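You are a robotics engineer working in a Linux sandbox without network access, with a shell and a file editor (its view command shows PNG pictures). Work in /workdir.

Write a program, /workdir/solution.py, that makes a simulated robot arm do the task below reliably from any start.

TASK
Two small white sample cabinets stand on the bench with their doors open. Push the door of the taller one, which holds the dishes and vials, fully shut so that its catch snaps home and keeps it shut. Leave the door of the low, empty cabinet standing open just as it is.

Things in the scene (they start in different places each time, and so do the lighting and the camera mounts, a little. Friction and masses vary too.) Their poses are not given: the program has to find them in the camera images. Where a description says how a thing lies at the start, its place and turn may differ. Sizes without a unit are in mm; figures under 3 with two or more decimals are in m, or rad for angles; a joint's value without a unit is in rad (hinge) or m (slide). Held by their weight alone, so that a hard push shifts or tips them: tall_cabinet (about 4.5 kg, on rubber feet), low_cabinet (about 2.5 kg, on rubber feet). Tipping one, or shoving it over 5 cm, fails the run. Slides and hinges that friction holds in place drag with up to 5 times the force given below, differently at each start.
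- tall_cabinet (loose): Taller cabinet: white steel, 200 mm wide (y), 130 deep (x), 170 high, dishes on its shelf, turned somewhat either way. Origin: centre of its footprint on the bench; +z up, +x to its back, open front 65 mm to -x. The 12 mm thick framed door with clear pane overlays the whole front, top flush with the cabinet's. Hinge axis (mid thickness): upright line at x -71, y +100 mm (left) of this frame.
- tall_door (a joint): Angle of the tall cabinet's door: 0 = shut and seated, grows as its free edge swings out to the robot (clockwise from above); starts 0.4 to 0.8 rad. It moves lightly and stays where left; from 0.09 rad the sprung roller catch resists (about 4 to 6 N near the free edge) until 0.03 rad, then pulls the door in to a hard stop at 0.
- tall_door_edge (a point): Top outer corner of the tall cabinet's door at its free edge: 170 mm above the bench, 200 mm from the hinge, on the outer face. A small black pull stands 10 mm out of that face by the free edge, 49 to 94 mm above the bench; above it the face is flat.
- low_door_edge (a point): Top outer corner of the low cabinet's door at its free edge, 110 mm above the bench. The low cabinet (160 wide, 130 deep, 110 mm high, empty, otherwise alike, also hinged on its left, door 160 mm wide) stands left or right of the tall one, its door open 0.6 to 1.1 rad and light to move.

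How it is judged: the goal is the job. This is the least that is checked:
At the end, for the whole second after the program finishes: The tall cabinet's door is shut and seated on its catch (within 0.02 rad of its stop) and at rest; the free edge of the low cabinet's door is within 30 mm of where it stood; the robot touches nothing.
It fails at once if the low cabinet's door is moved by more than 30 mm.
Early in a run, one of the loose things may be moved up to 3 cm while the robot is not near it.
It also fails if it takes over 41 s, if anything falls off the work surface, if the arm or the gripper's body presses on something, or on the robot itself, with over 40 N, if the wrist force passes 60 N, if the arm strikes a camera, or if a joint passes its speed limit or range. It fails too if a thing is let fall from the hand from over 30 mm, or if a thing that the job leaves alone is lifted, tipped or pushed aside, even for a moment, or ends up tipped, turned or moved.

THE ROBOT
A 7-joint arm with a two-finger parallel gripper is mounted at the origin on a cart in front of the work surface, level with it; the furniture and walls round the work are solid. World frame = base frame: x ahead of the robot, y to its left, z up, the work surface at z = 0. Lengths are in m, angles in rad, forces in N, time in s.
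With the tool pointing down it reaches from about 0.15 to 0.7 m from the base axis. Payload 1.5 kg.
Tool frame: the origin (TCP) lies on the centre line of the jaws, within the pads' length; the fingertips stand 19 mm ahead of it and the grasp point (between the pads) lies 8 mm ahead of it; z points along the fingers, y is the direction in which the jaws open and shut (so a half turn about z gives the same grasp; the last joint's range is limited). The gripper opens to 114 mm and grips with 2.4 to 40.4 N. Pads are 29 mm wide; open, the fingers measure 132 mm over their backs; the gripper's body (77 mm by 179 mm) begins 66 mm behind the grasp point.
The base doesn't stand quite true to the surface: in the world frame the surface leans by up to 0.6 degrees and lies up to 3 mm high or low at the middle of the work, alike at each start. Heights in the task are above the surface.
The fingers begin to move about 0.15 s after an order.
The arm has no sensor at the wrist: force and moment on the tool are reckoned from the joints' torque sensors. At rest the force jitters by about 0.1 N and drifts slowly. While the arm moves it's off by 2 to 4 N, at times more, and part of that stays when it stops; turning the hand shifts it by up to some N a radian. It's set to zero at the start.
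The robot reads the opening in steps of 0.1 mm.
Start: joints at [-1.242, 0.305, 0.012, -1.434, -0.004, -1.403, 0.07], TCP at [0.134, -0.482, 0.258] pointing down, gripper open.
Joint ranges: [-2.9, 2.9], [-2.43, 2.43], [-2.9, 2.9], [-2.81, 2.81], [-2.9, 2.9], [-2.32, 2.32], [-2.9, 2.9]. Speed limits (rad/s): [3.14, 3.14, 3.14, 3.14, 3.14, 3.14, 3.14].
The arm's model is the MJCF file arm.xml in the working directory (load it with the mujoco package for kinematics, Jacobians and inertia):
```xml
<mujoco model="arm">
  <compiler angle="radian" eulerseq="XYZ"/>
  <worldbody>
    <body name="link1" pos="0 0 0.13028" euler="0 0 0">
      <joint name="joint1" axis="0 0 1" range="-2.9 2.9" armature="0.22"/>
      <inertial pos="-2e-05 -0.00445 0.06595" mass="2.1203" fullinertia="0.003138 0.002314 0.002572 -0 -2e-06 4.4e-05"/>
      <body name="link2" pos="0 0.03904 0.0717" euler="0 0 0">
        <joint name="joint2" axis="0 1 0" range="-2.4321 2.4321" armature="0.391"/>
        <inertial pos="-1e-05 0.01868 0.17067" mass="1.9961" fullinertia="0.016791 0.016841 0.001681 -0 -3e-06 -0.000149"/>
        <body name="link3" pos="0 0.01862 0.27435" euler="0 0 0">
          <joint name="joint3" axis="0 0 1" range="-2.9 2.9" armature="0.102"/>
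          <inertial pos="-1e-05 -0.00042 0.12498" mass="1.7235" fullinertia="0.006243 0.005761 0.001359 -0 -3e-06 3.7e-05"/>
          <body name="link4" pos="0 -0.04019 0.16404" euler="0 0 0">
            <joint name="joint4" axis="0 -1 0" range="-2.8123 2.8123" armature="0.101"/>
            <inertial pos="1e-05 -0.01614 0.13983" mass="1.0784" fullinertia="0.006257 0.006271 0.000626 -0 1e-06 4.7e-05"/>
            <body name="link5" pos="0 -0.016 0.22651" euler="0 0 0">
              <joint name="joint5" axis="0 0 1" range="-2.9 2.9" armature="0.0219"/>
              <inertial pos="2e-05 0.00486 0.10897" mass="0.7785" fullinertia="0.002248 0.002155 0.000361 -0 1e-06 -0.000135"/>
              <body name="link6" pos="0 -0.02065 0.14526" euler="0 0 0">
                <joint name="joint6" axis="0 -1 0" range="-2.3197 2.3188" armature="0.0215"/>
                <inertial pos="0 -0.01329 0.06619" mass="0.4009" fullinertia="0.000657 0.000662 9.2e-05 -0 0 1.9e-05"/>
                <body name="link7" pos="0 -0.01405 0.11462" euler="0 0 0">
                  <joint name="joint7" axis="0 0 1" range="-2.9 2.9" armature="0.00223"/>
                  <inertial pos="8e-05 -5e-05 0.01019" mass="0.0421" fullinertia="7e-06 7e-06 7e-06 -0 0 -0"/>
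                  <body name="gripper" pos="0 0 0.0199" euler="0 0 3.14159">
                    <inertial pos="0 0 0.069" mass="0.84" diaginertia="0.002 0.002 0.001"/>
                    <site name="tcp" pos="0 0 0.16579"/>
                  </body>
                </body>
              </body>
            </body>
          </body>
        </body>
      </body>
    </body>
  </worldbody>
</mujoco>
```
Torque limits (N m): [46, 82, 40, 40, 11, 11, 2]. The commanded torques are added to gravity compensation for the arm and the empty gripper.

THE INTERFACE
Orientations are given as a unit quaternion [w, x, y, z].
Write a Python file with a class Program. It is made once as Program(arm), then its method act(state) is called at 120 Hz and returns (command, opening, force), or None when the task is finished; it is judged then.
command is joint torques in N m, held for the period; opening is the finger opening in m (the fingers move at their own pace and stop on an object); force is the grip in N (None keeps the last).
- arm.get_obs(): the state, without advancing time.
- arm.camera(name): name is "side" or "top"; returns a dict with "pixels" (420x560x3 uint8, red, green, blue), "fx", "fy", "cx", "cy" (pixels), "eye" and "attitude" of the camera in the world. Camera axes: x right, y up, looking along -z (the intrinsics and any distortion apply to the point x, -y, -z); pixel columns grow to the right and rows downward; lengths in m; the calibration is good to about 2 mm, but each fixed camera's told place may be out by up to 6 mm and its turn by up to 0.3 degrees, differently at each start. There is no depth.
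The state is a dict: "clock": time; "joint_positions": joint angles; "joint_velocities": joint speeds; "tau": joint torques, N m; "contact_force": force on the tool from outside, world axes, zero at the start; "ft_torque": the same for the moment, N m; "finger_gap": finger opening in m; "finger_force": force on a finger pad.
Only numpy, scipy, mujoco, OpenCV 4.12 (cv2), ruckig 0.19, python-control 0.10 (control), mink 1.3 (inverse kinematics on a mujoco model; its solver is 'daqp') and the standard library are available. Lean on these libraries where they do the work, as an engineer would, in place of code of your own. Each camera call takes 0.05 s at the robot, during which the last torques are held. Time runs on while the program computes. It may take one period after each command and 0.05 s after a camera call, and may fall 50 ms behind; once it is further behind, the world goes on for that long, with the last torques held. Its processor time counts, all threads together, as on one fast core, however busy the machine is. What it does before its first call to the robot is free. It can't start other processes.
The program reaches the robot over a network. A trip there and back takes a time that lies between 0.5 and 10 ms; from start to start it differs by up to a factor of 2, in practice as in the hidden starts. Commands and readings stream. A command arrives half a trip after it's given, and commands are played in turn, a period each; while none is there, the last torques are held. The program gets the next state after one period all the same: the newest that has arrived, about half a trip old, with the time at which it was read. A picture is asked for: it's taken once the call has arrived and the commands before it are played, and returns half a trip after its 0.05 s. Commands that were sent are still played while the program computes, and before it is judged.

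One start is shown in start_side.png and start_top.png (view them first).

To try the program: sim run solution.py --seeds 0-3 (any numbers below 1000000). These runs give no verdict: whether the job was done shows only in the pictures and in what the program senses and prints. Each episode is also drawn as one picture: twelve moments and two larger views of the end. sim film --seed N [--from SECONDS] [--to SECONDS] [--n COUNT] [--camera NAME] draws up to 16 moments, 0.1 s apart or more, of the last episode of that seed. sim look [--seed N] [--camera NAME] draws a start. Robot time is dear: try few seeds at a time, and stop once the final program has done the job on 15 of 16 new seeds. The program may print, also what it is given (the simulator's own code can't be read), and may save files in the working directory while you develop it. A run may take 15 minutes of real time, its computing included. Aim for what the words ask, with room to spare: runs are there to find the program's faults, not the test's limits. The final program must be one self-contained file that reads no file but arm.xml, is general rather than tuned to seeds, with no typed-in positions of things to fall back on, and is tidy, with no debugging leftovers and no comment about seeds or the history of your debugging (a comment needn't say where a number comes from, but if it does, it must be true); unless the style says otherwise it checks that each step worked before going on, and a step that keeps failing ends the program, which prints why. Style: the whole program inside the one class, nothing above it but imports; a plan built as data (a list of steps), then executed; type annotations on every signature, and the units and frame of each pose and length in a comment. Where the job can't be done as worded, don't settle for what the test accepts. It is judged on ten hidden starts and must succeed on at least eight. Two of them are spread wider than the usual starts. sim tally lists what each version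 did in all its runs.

View /workdir/start_side.png

View /workdir/start_top.png

```bash
cd /workdir; ls -la; sim --help; nproc; python -V
```

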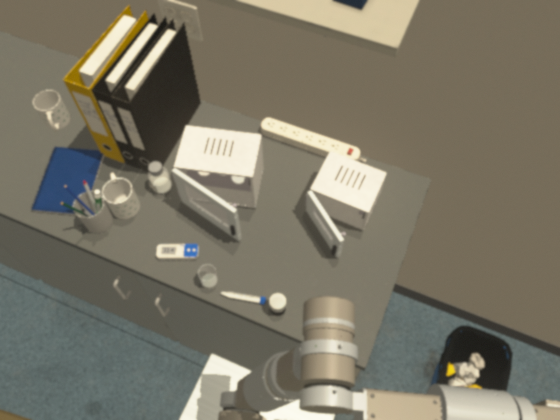

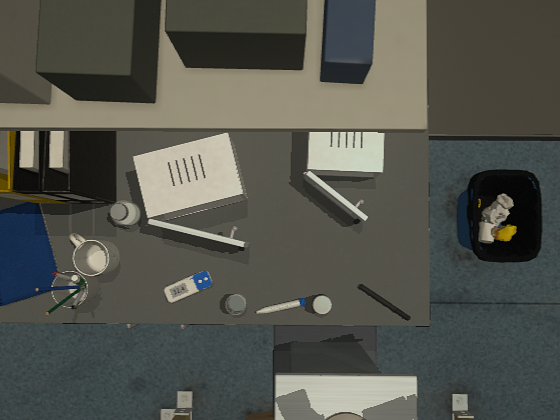

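```text
total 560
drwxr-xr-x  3 agent agent   4096 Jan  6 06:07 .
drwxr-xr-x 23 root  root    4096 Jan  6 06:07 ..
-rw-r--r--  1 agent agent   2403 Jan  1  1970 arm.xml
drwxr-xr-x  2 agent agent   4096 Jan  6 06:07 pics
-rw-r--r--  1 agent agent 279801 Jan  1  1970 start_side.png
-rw-r--r--  1 agent agent 272016 Jan  1  1970 start_top.png
usage: sim [-h] {run,look,film,tally} ...

positional arguments:
  {run,look,film,tally}

options:
  -h, --help            show this help message and exit
4
Python 3.13.15
```

```bash
cd /workdir; sim run --help; sim look --help; sim film --help; for s in 0 1 2 3 4 5; do sim look --seed $s; done; ls pics
```

```text
usage: sim run [-h] [--seeds SEEDS] [--film] program

positional arguments:
  program

options:
  -h, --help     show this help message and exit
  --seeds SEEDS
  --film
usage: sim look [-h] [--seed SEED] [--camera CAMERA]

options:
  -h, --help       show this help message and exit
  --seed SEED
  --camera CAMERA
usage: sim film [-h] [--seed SEED] [--from START] [--to STOP] [--n N]
                [--camera CAMERA]

options:
  -h, --help       show this help message and exit
  --seed SEED
  --from START
  --to STOP
  --n N
  --camera CAMERA
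picture: /workdir/pics/look_1.png
picture: /workdir/pics/look_2.png
picture: /workdir/pics/look_3.png
picture: /workdir/pics/look_4.png
picture: /workdir/pics/look_5.png
picture: /workdir/pics/look_6.png
look_1.png
look_2.png
look_3.png
look_4.png
look_5.png
look_6.png
```

```bash
cd /workdir; mkdir -p data; cat > cap.py <<'E'
import numpy as np, pickle, time, os
class Program:
    def __init__(s, arm):
        s.arm=arm
    def act(s, st):
        d={n:s.arm.camera(n) for n in ("side","top")}
        d['st']=st
        k=len(os.listdir('data'))
        pickle.dump(d,open(f'data/c{k:03d}_{os.getpid()}.pkl','wb'))
        for n in ("side","top"): print(n,{k:v for k,v in d[n].items() if k!='pixels'})
        print(st)
        return None
E
sim run cap.py --seeds 0-1; ls data; python -c "
import cv2,numpy as np
print(cv2.imread('pics/look_1.png').shape)"
```

View /workdir/pics/look_2.png

```text
seed 0: ran (1.4 s)
  peaks (forces smoothed over 0.04 s; joint_speed as a share of its limit): {'wrist_N': 1.57, 'joint_speed': 0.05}
  printed:
    side {'fx': 539.3156328533981, 'fy': 539.3156328533981, 'cx': 280.2403324906633, 'cy': 204.30571903188462, 'eye': array([-0.09010206, -0.11296641,  1.2698529 ]), 'attitude': array([ 0.79442329,  0.21237938, -0.13620101, -0.5524816 ])}
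    top {'fx': 635.9371882535149, 'fy': 635.9371882535149, 'cx': 278.13409997359435, 'cy': 205.49421453136895, 'eye': array([0.45037968, 0.15540946, 1.43662653]), 'attitude': array([ 0.70773716,  0.02129629, -0.01801098, -0.70592505])}
    {'clock': 0.0, 'joint_positions': array([-1.24234809e+00,  3.09218013e-01,  1.43883587e-02, -1.43860747e+00,
            6.58359243e-05, -1.40020476e+00,  6.92503930e-02]), 'joint_velocities': array([-1.09878522e-03, -4.61233409e-04, -9.05900114e-04, -1.85552335e-05,
            5.07934409e-04,  1.67547905e-03,  1.83560533e-04]), 'tau': array([-8.43957664e-02, -1.52497720e+01, -6.34459838e-01,  8.31722822e+00,
           -3.65444211e-01, -1.41665906e-02,  1.40105955e-02]), 'contact_force': array([0., 0., 0.]), 'ft_torque': array([-0.0021929 , -0.00141845, -0.00329847]), 'finger_force': 0.0, 'finger_gap': 0.114176}
seed 1: ran (1.4 s)
  peaks (forces smoothed over 0.04 s; joint_speed as a share of its limit): {'wrist_N': 1.57, 'joint_speed': 0.05}
  printed:
    side {'fx': 539.3156328533981, 'fy': 539.3156328533981, 'cx': 280.2403324906633, 'cy': 204.30571903188462, 'eye': array([-0.07253758, -0.10811512,  1.29309868]), 'attitude': array([ 0.79848305,  0.19931055, -0.13208832, -0.55249687])}
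    top {'fx': 635.9371882535149, 'fy': 635.9371882535149, 'cx': 278.13409997359435, 'cy': 205.49421453136895, 'eye': array([0.45015938, 0.14474615, 1.4320781 ]), 'attitude': array([-0.70015978, -0.010893  ,  0.0110244 ,  0.71381797])}
    {'clock': 0.0, 'joint_positions': array([-1.24234343e+00,  3.09222285e-01,  1.43818571e-02, -1.43861211e+00,
            6.71528949e-05, -1.40019243e+00,  6.92411781e-02]), 'joint_velocities': array([-9.39176769e-04, -5.58850837e-05,  1.17650216e-03,  9.25680552e-04,
            6.44943382e-04,  8.46986566e-04,  4.96262587e-04]), 'tau': array([-8.23633969e-02, -1.52346493e+01, -6.27189776e-01,  8.33523017e+00,
           -3.51973050e-01, -8.35839161e-03,  1.37738138e-02]), 'contact_force': array([0., 0., 0.]), 'ft_torque': array([ 0.00325496, -0.00744721,  0.00220333]), 'finger_force': 0.0, 'finger_gap': 0.114176}
2 run
c000_996.pkl
c001_995.pkl
(420, 560, 3)
```

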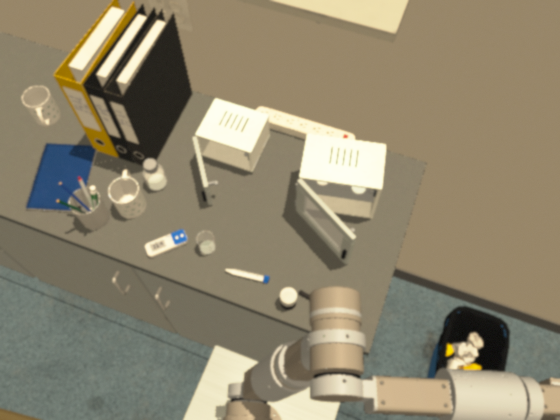

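```bash
cd /workdir; cat > cap.py <<'E'
import numpy as np, pickle, time, os
class Program:
    def __init__(s, arm):
        s.arm=arm
    def act(s, st):
        d={n:s.arm.camera(n) for n in ("side","top")}
        name='data/e%.5f.pkl'%abs(d['side']['eye'][0])
        pickle.dump(d,open(name,'wb')); print(name)
        return None
E
sim run cap.py --seeds 2-19 > cap.log; python - <<'E'
import re,os,glob,pickle,cv2,numpy as np
t=open('cap.log').read()
for s,n in re.findall(r'seed (\d+):.*?(data/e[\d.]+pkl)',t,re.S): os.rename(n,f'data/s{int(s):03d}.pkl')
for f in glob.glob('data/c*'):
    d=pickle.load(open(f,'rb')); os.rename(f,'data/s000.pkl' if d['side']['eye'][0]<-.085 else 'data/s001.pkl')
fs=sorted(glob.glob('data/s*'));print(len(fs))
for n in('top','side'):
    ims=[pickle.load(open(f,'rb'))[n]['pixels'][:,:,::-1] for f in fs]
    ims=[i[90:350,60:460] for i in ims]
    cv2.imwrite(f'm_{n}.png',np.vstack([np.hstack(ims[r*4:r*4+4]) for r in range(5)]))
E
```

View /workdir/m_top.png

View /workdir/m_side.png

```text
20
```

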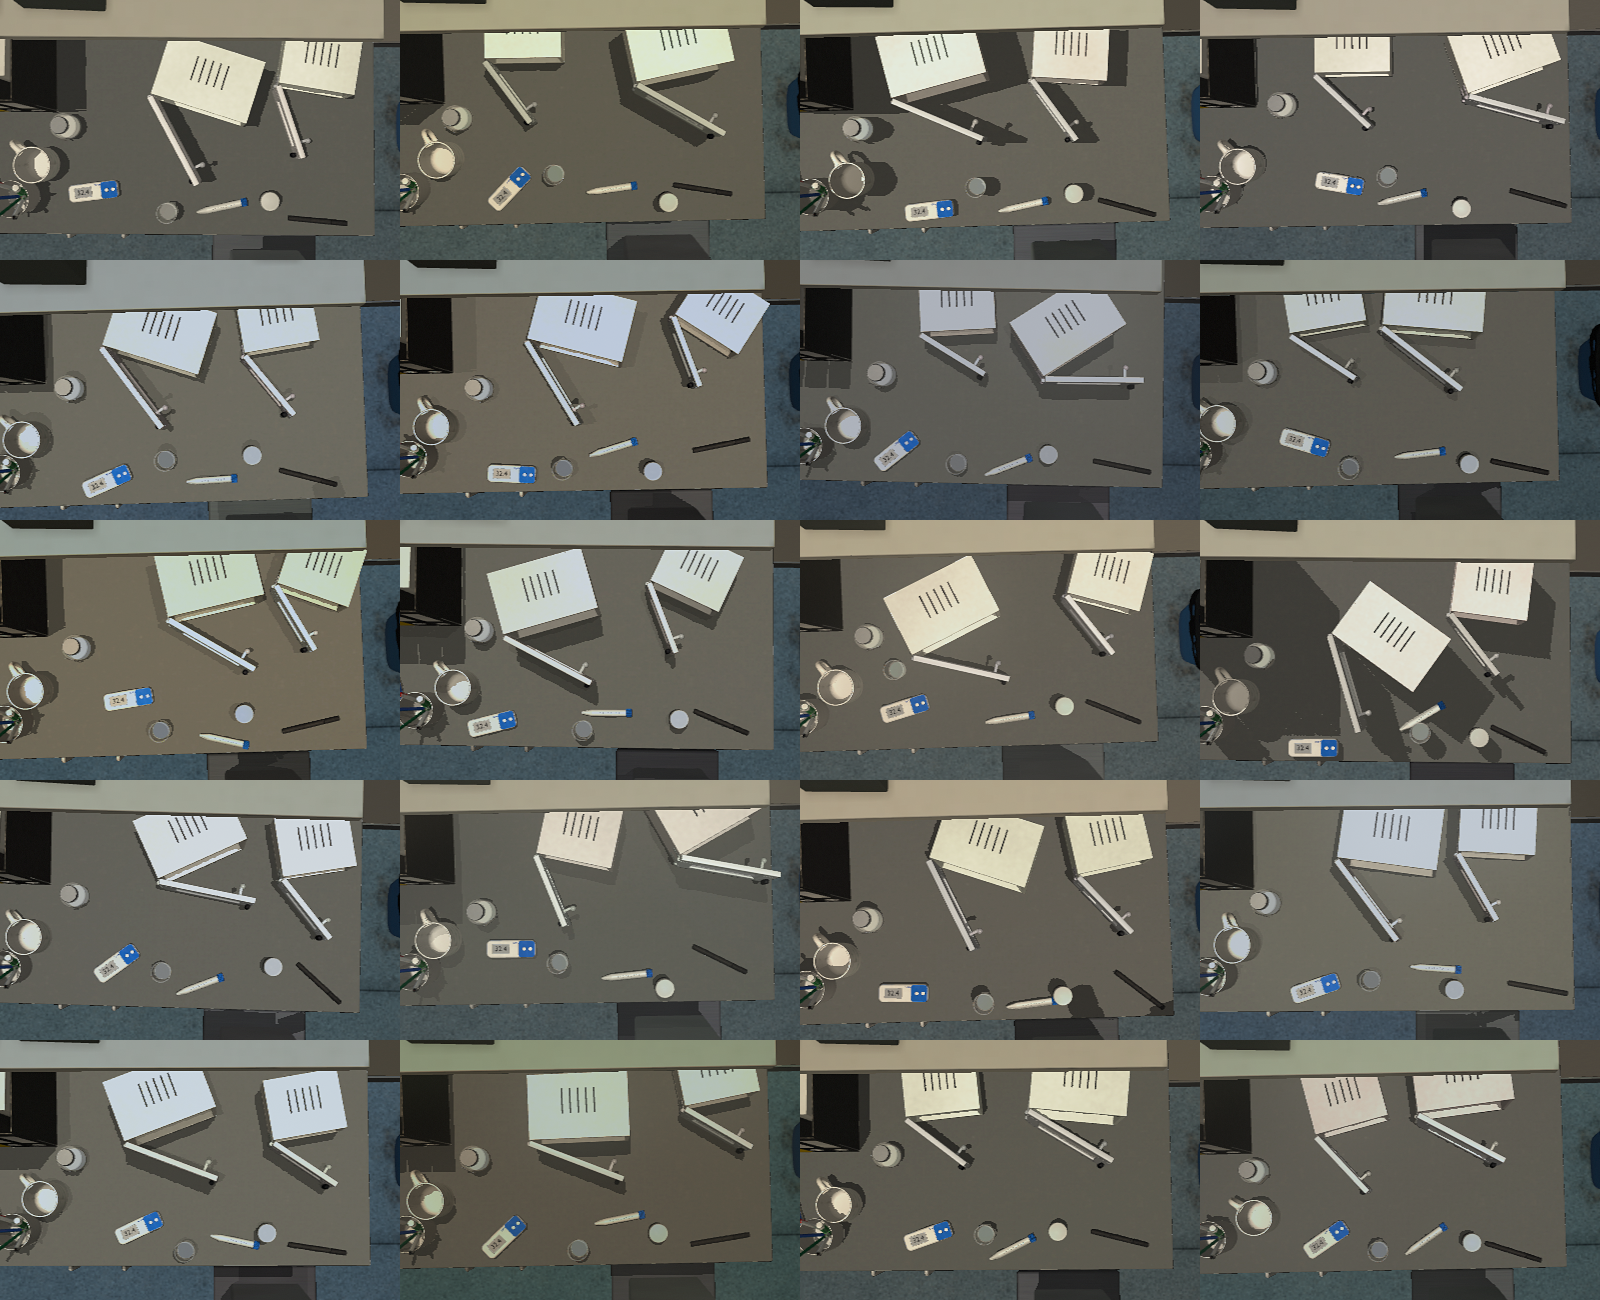

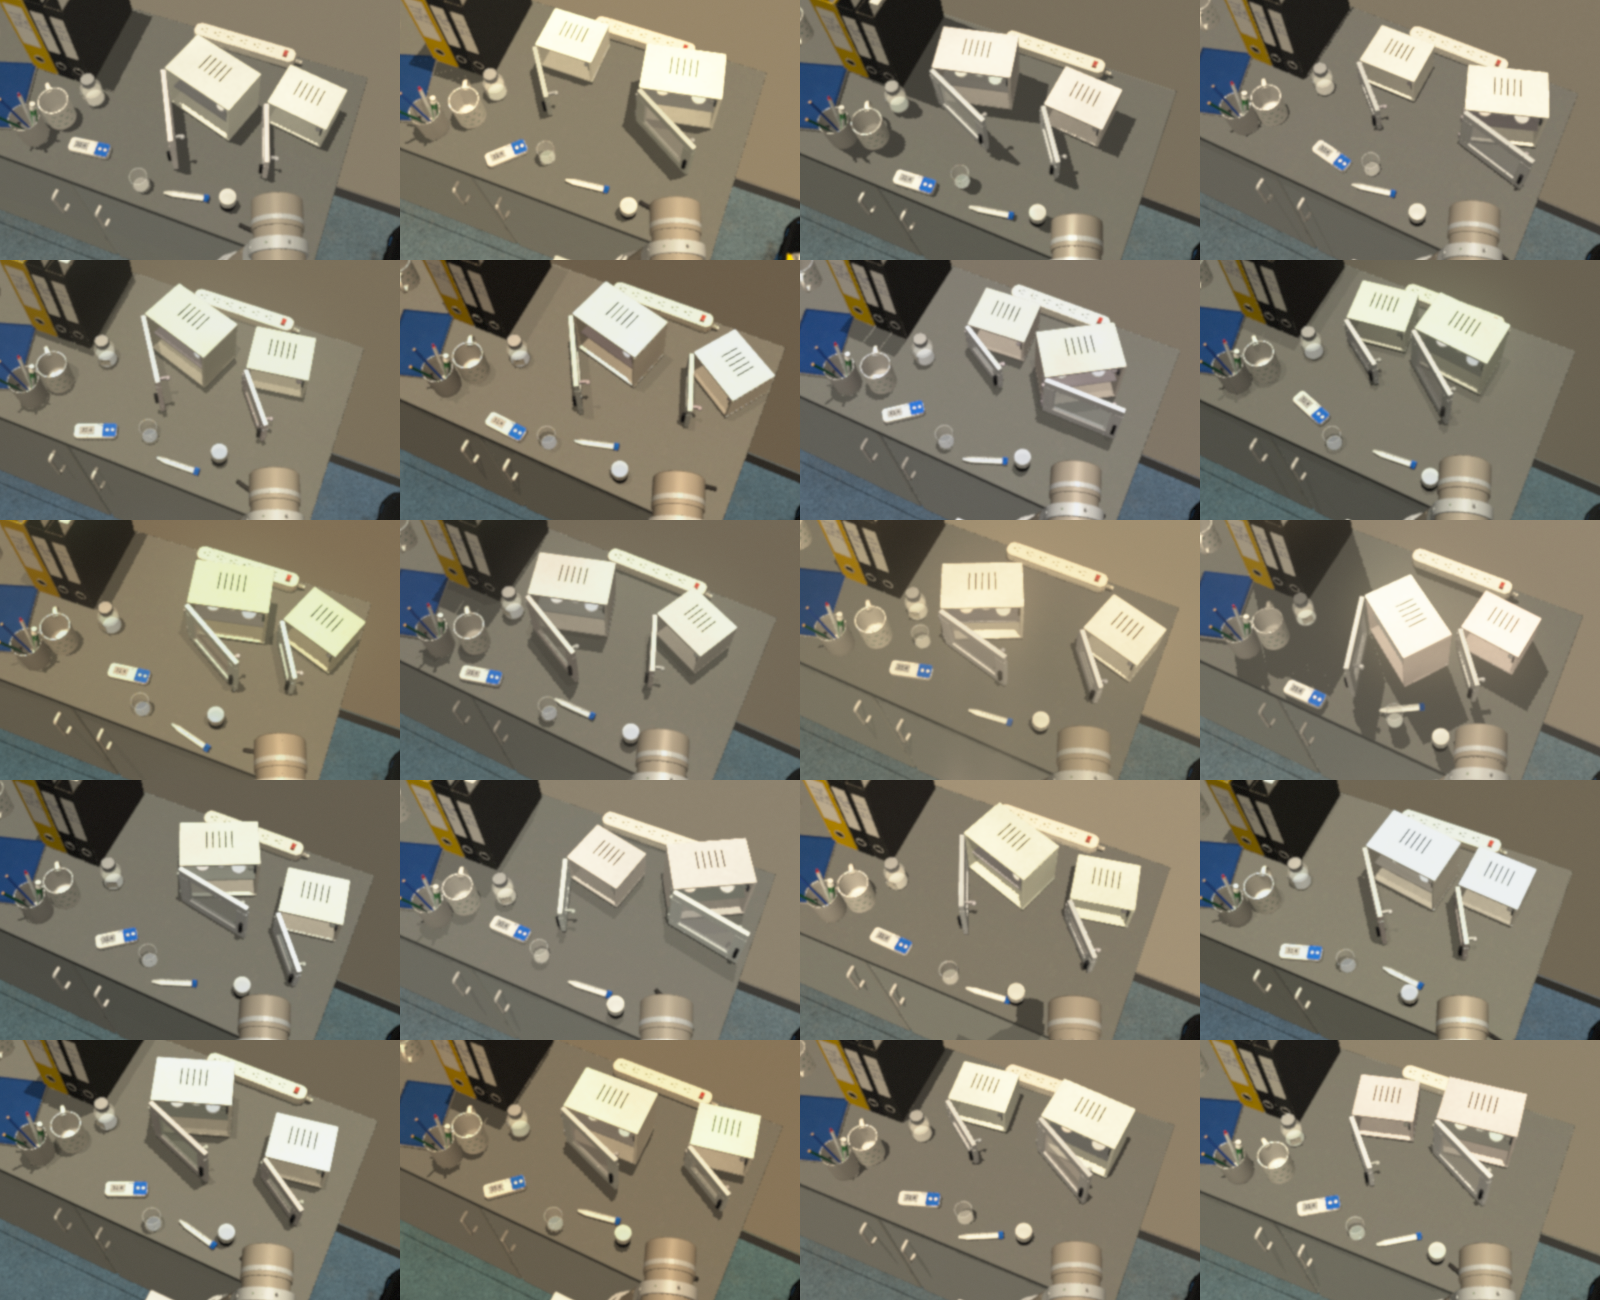

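```bash
cd /workdir; cat > rect.py <<'E'
import numpy as np,cv2,pickle,glob
from scipy.spatial.transform import Rotation as Ro
def proj(c,P):
    R=Ro.from_quat(c['attitude'],scalar_first=True).as_matrix()
    p=(P-c['eye'])@R
    return np.stack([c['cx']+c['fx']*p[...,0]/-p[...,2],c['cy']+c['fy']*p[...,1]/p[...,2]],-1)
def rect(c,z,r=.001,x0=.8,y0=.45,h=.6,w=.8):
    X,Y=np.meshgrid(x0-np.arange(int(h/r))*r,y0-np.arange(int(w/r))*r,indexing='ij')
    uv=proj(c,np.stack([X,Y,X*0+z],-1)).astype('f4')
    return cv2.remap(c['pixels'],uv[...,0],uv[...,1],cv2.INTER_CUBIC)[:,:,::-1]
if __name__=='__main__':
    rows=[]
    for s in (0,13,18):
        d=pickle.load(open(f'data/s{s:03d}.pkl','rb'))
        rows.append(np.hstack([rect(d[n],.17) for n in('top','side')]))
    cv2.imwrite('r.png',np.vstack(rows))
E
python rect.py
```

View /workdir/r.png

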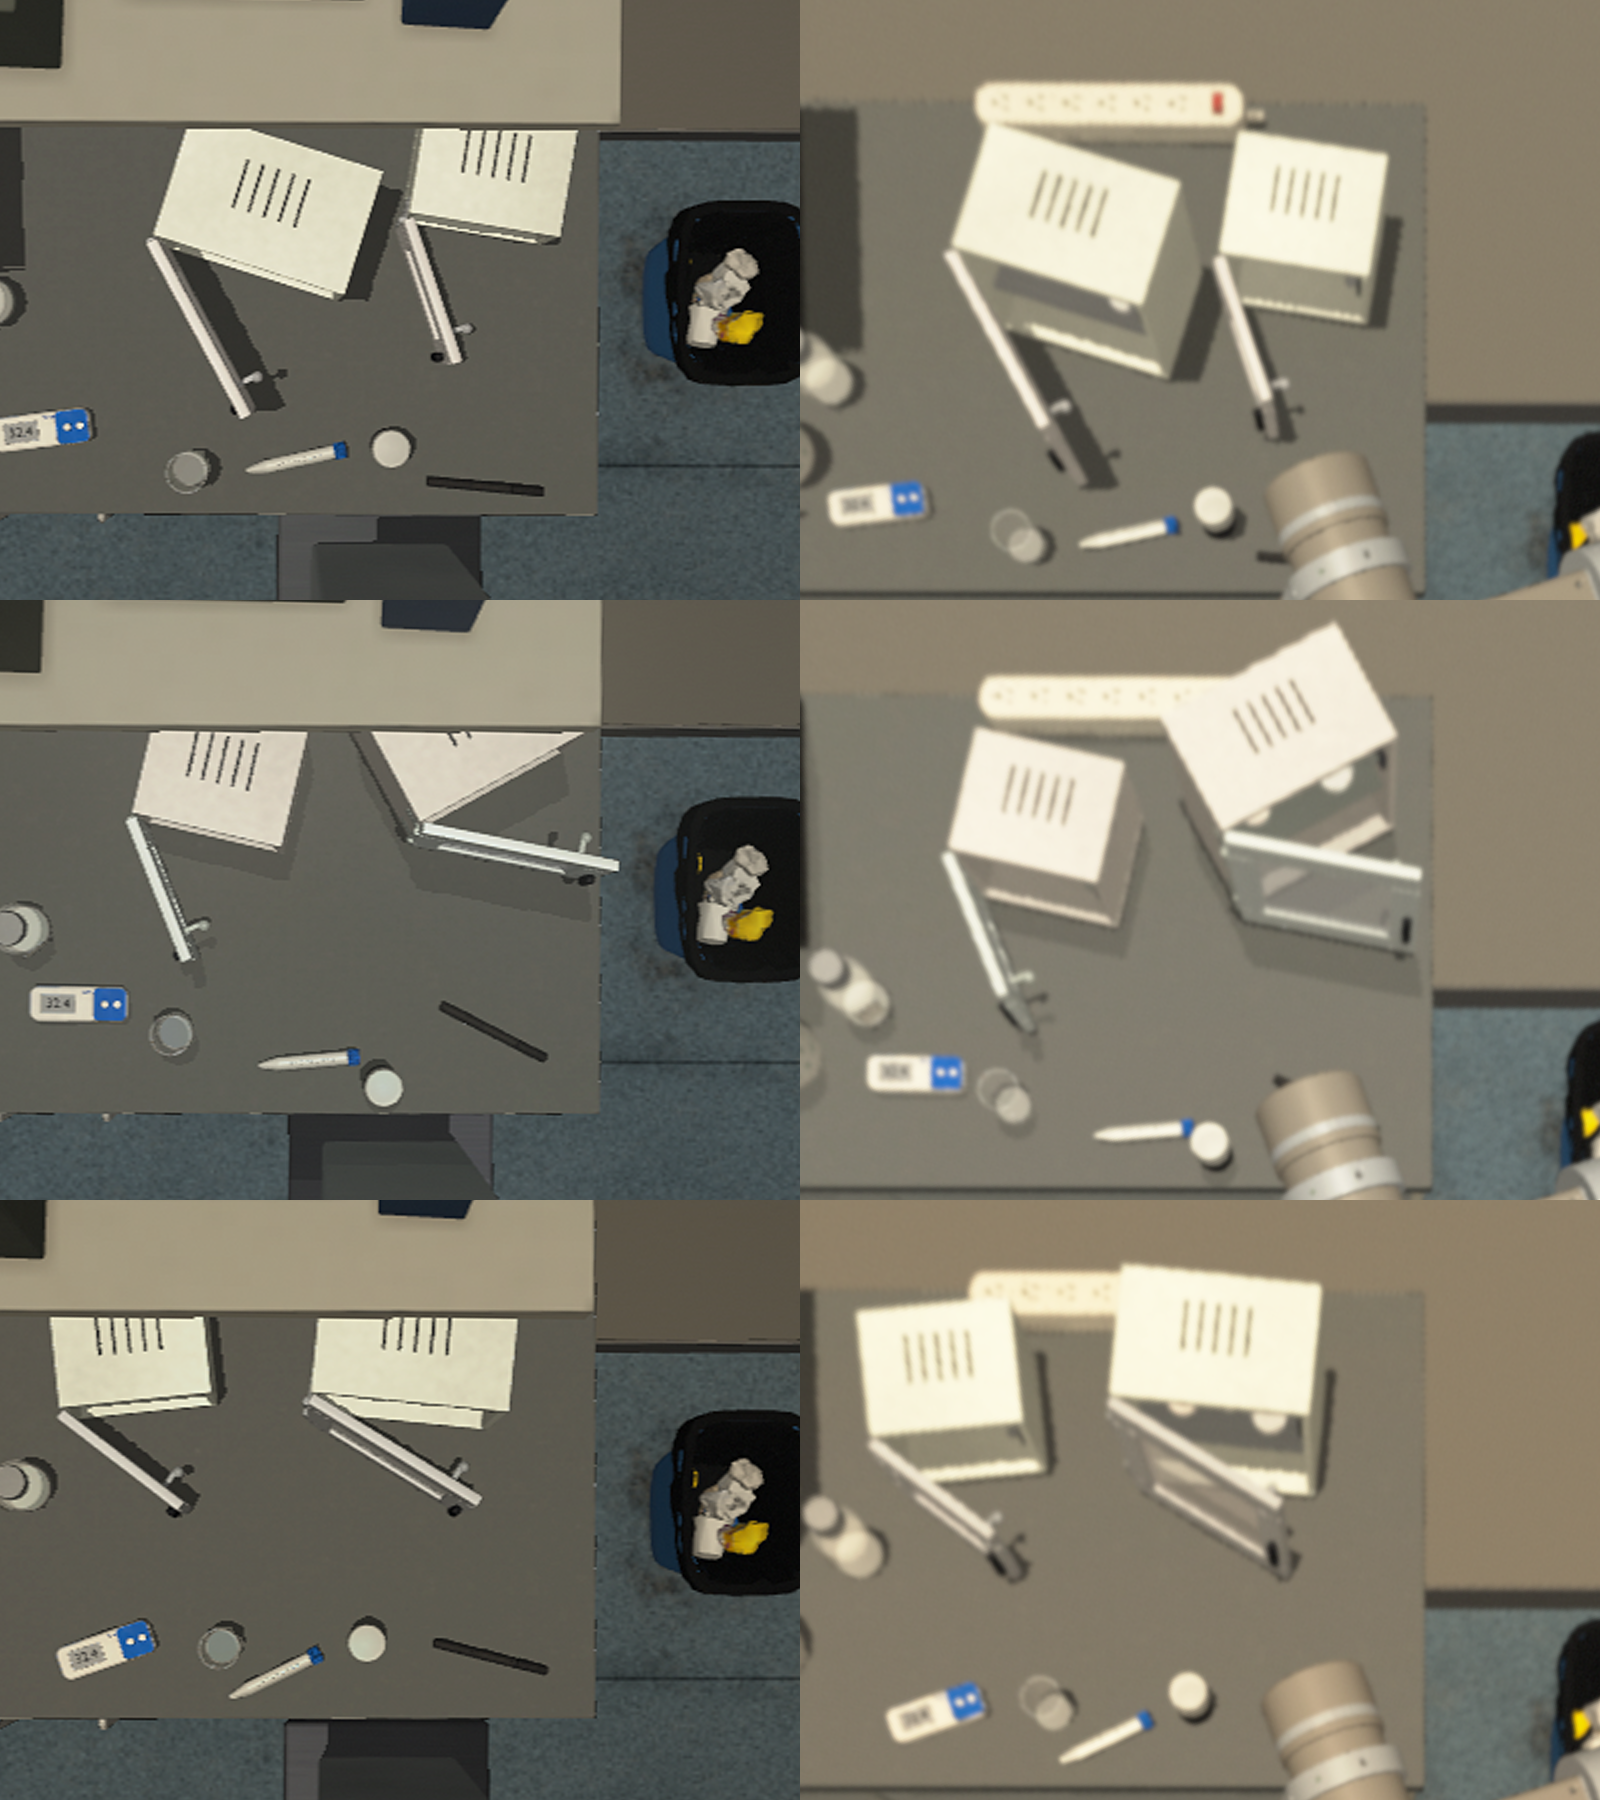

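```bash
cd /workdir; python - <<'E'
import pickle,cv2,numpy as np
d=pickle.load(open('data/s000.pkl','rb'))
cv2.imwrite('r.png',np.hstack([cv2.resize(d[n]['pixels'][:,:,::-1],None,fx=1.5,fy=1.5) for n in('top','side')]))
E
ls pics
```

View /workdir/r.png

```text
look_1.png
look_2.png
look_3.png
look_4.png
look_5.png
look_6.png
```

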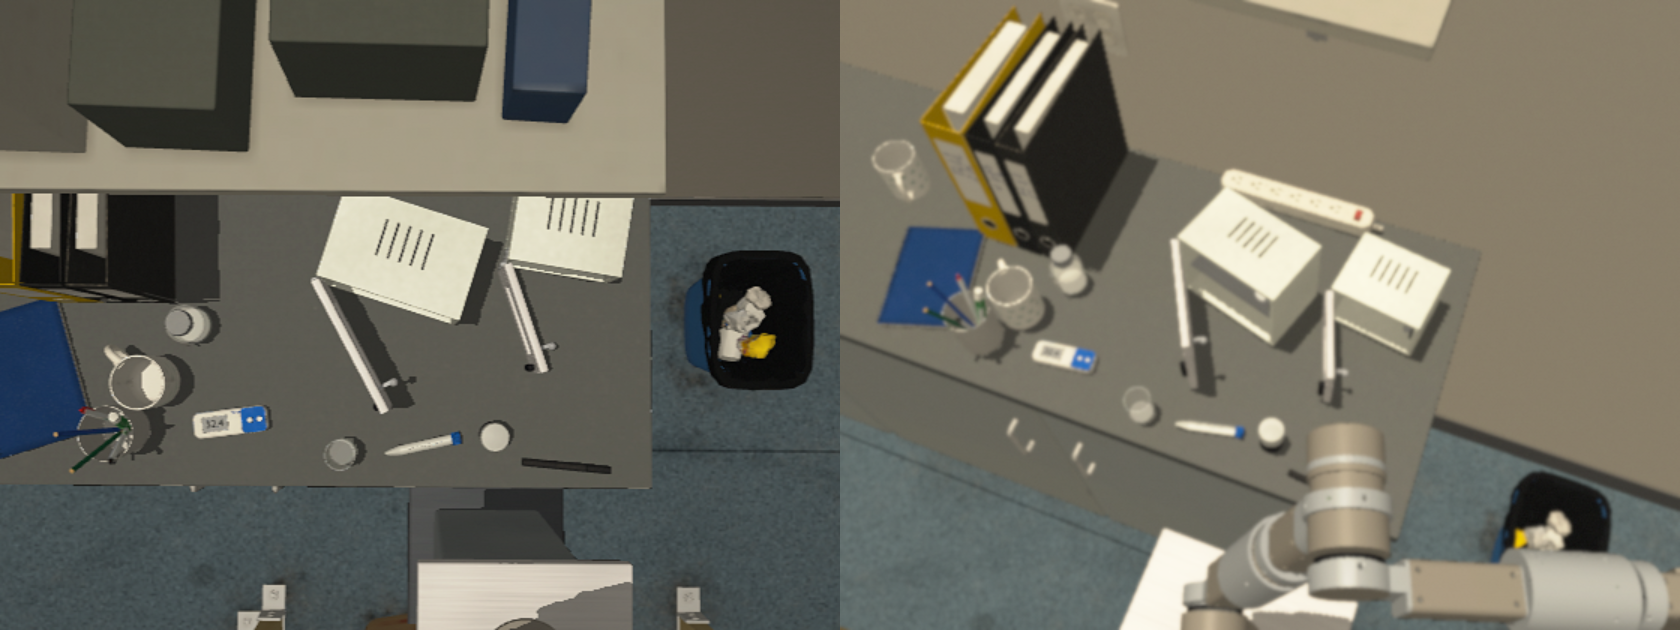

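```bash
cd /workdir; python - <<'E'
from rect import *
from scipy.optimize import least_squares
d=pickle.load(open('data/s000.pkl','rb'))
for nm,a,b in (('shelf',(665,191),(1433-840,47)),('bench fr',(651,488),(1397-840,537))):
    r=least_squares(lambda P:np.r_[proj(d['top'],P)-np.array(a)/1.5,proj(d['side'],P)-np.array(b)/1.5],[.5,0,.3]);print(nm,r.x,r.fun)
E
```

```text
shelf [ 0.591349   -0.0444132   0.64996415] [-1.62838075  0.67000361  2.23269591 -0.38455412]
bench fr [ 0.26037338 -0.18675315 -0.00919545] [-1.14315126  0.51222069  1.29098077 -0.17775103]
```

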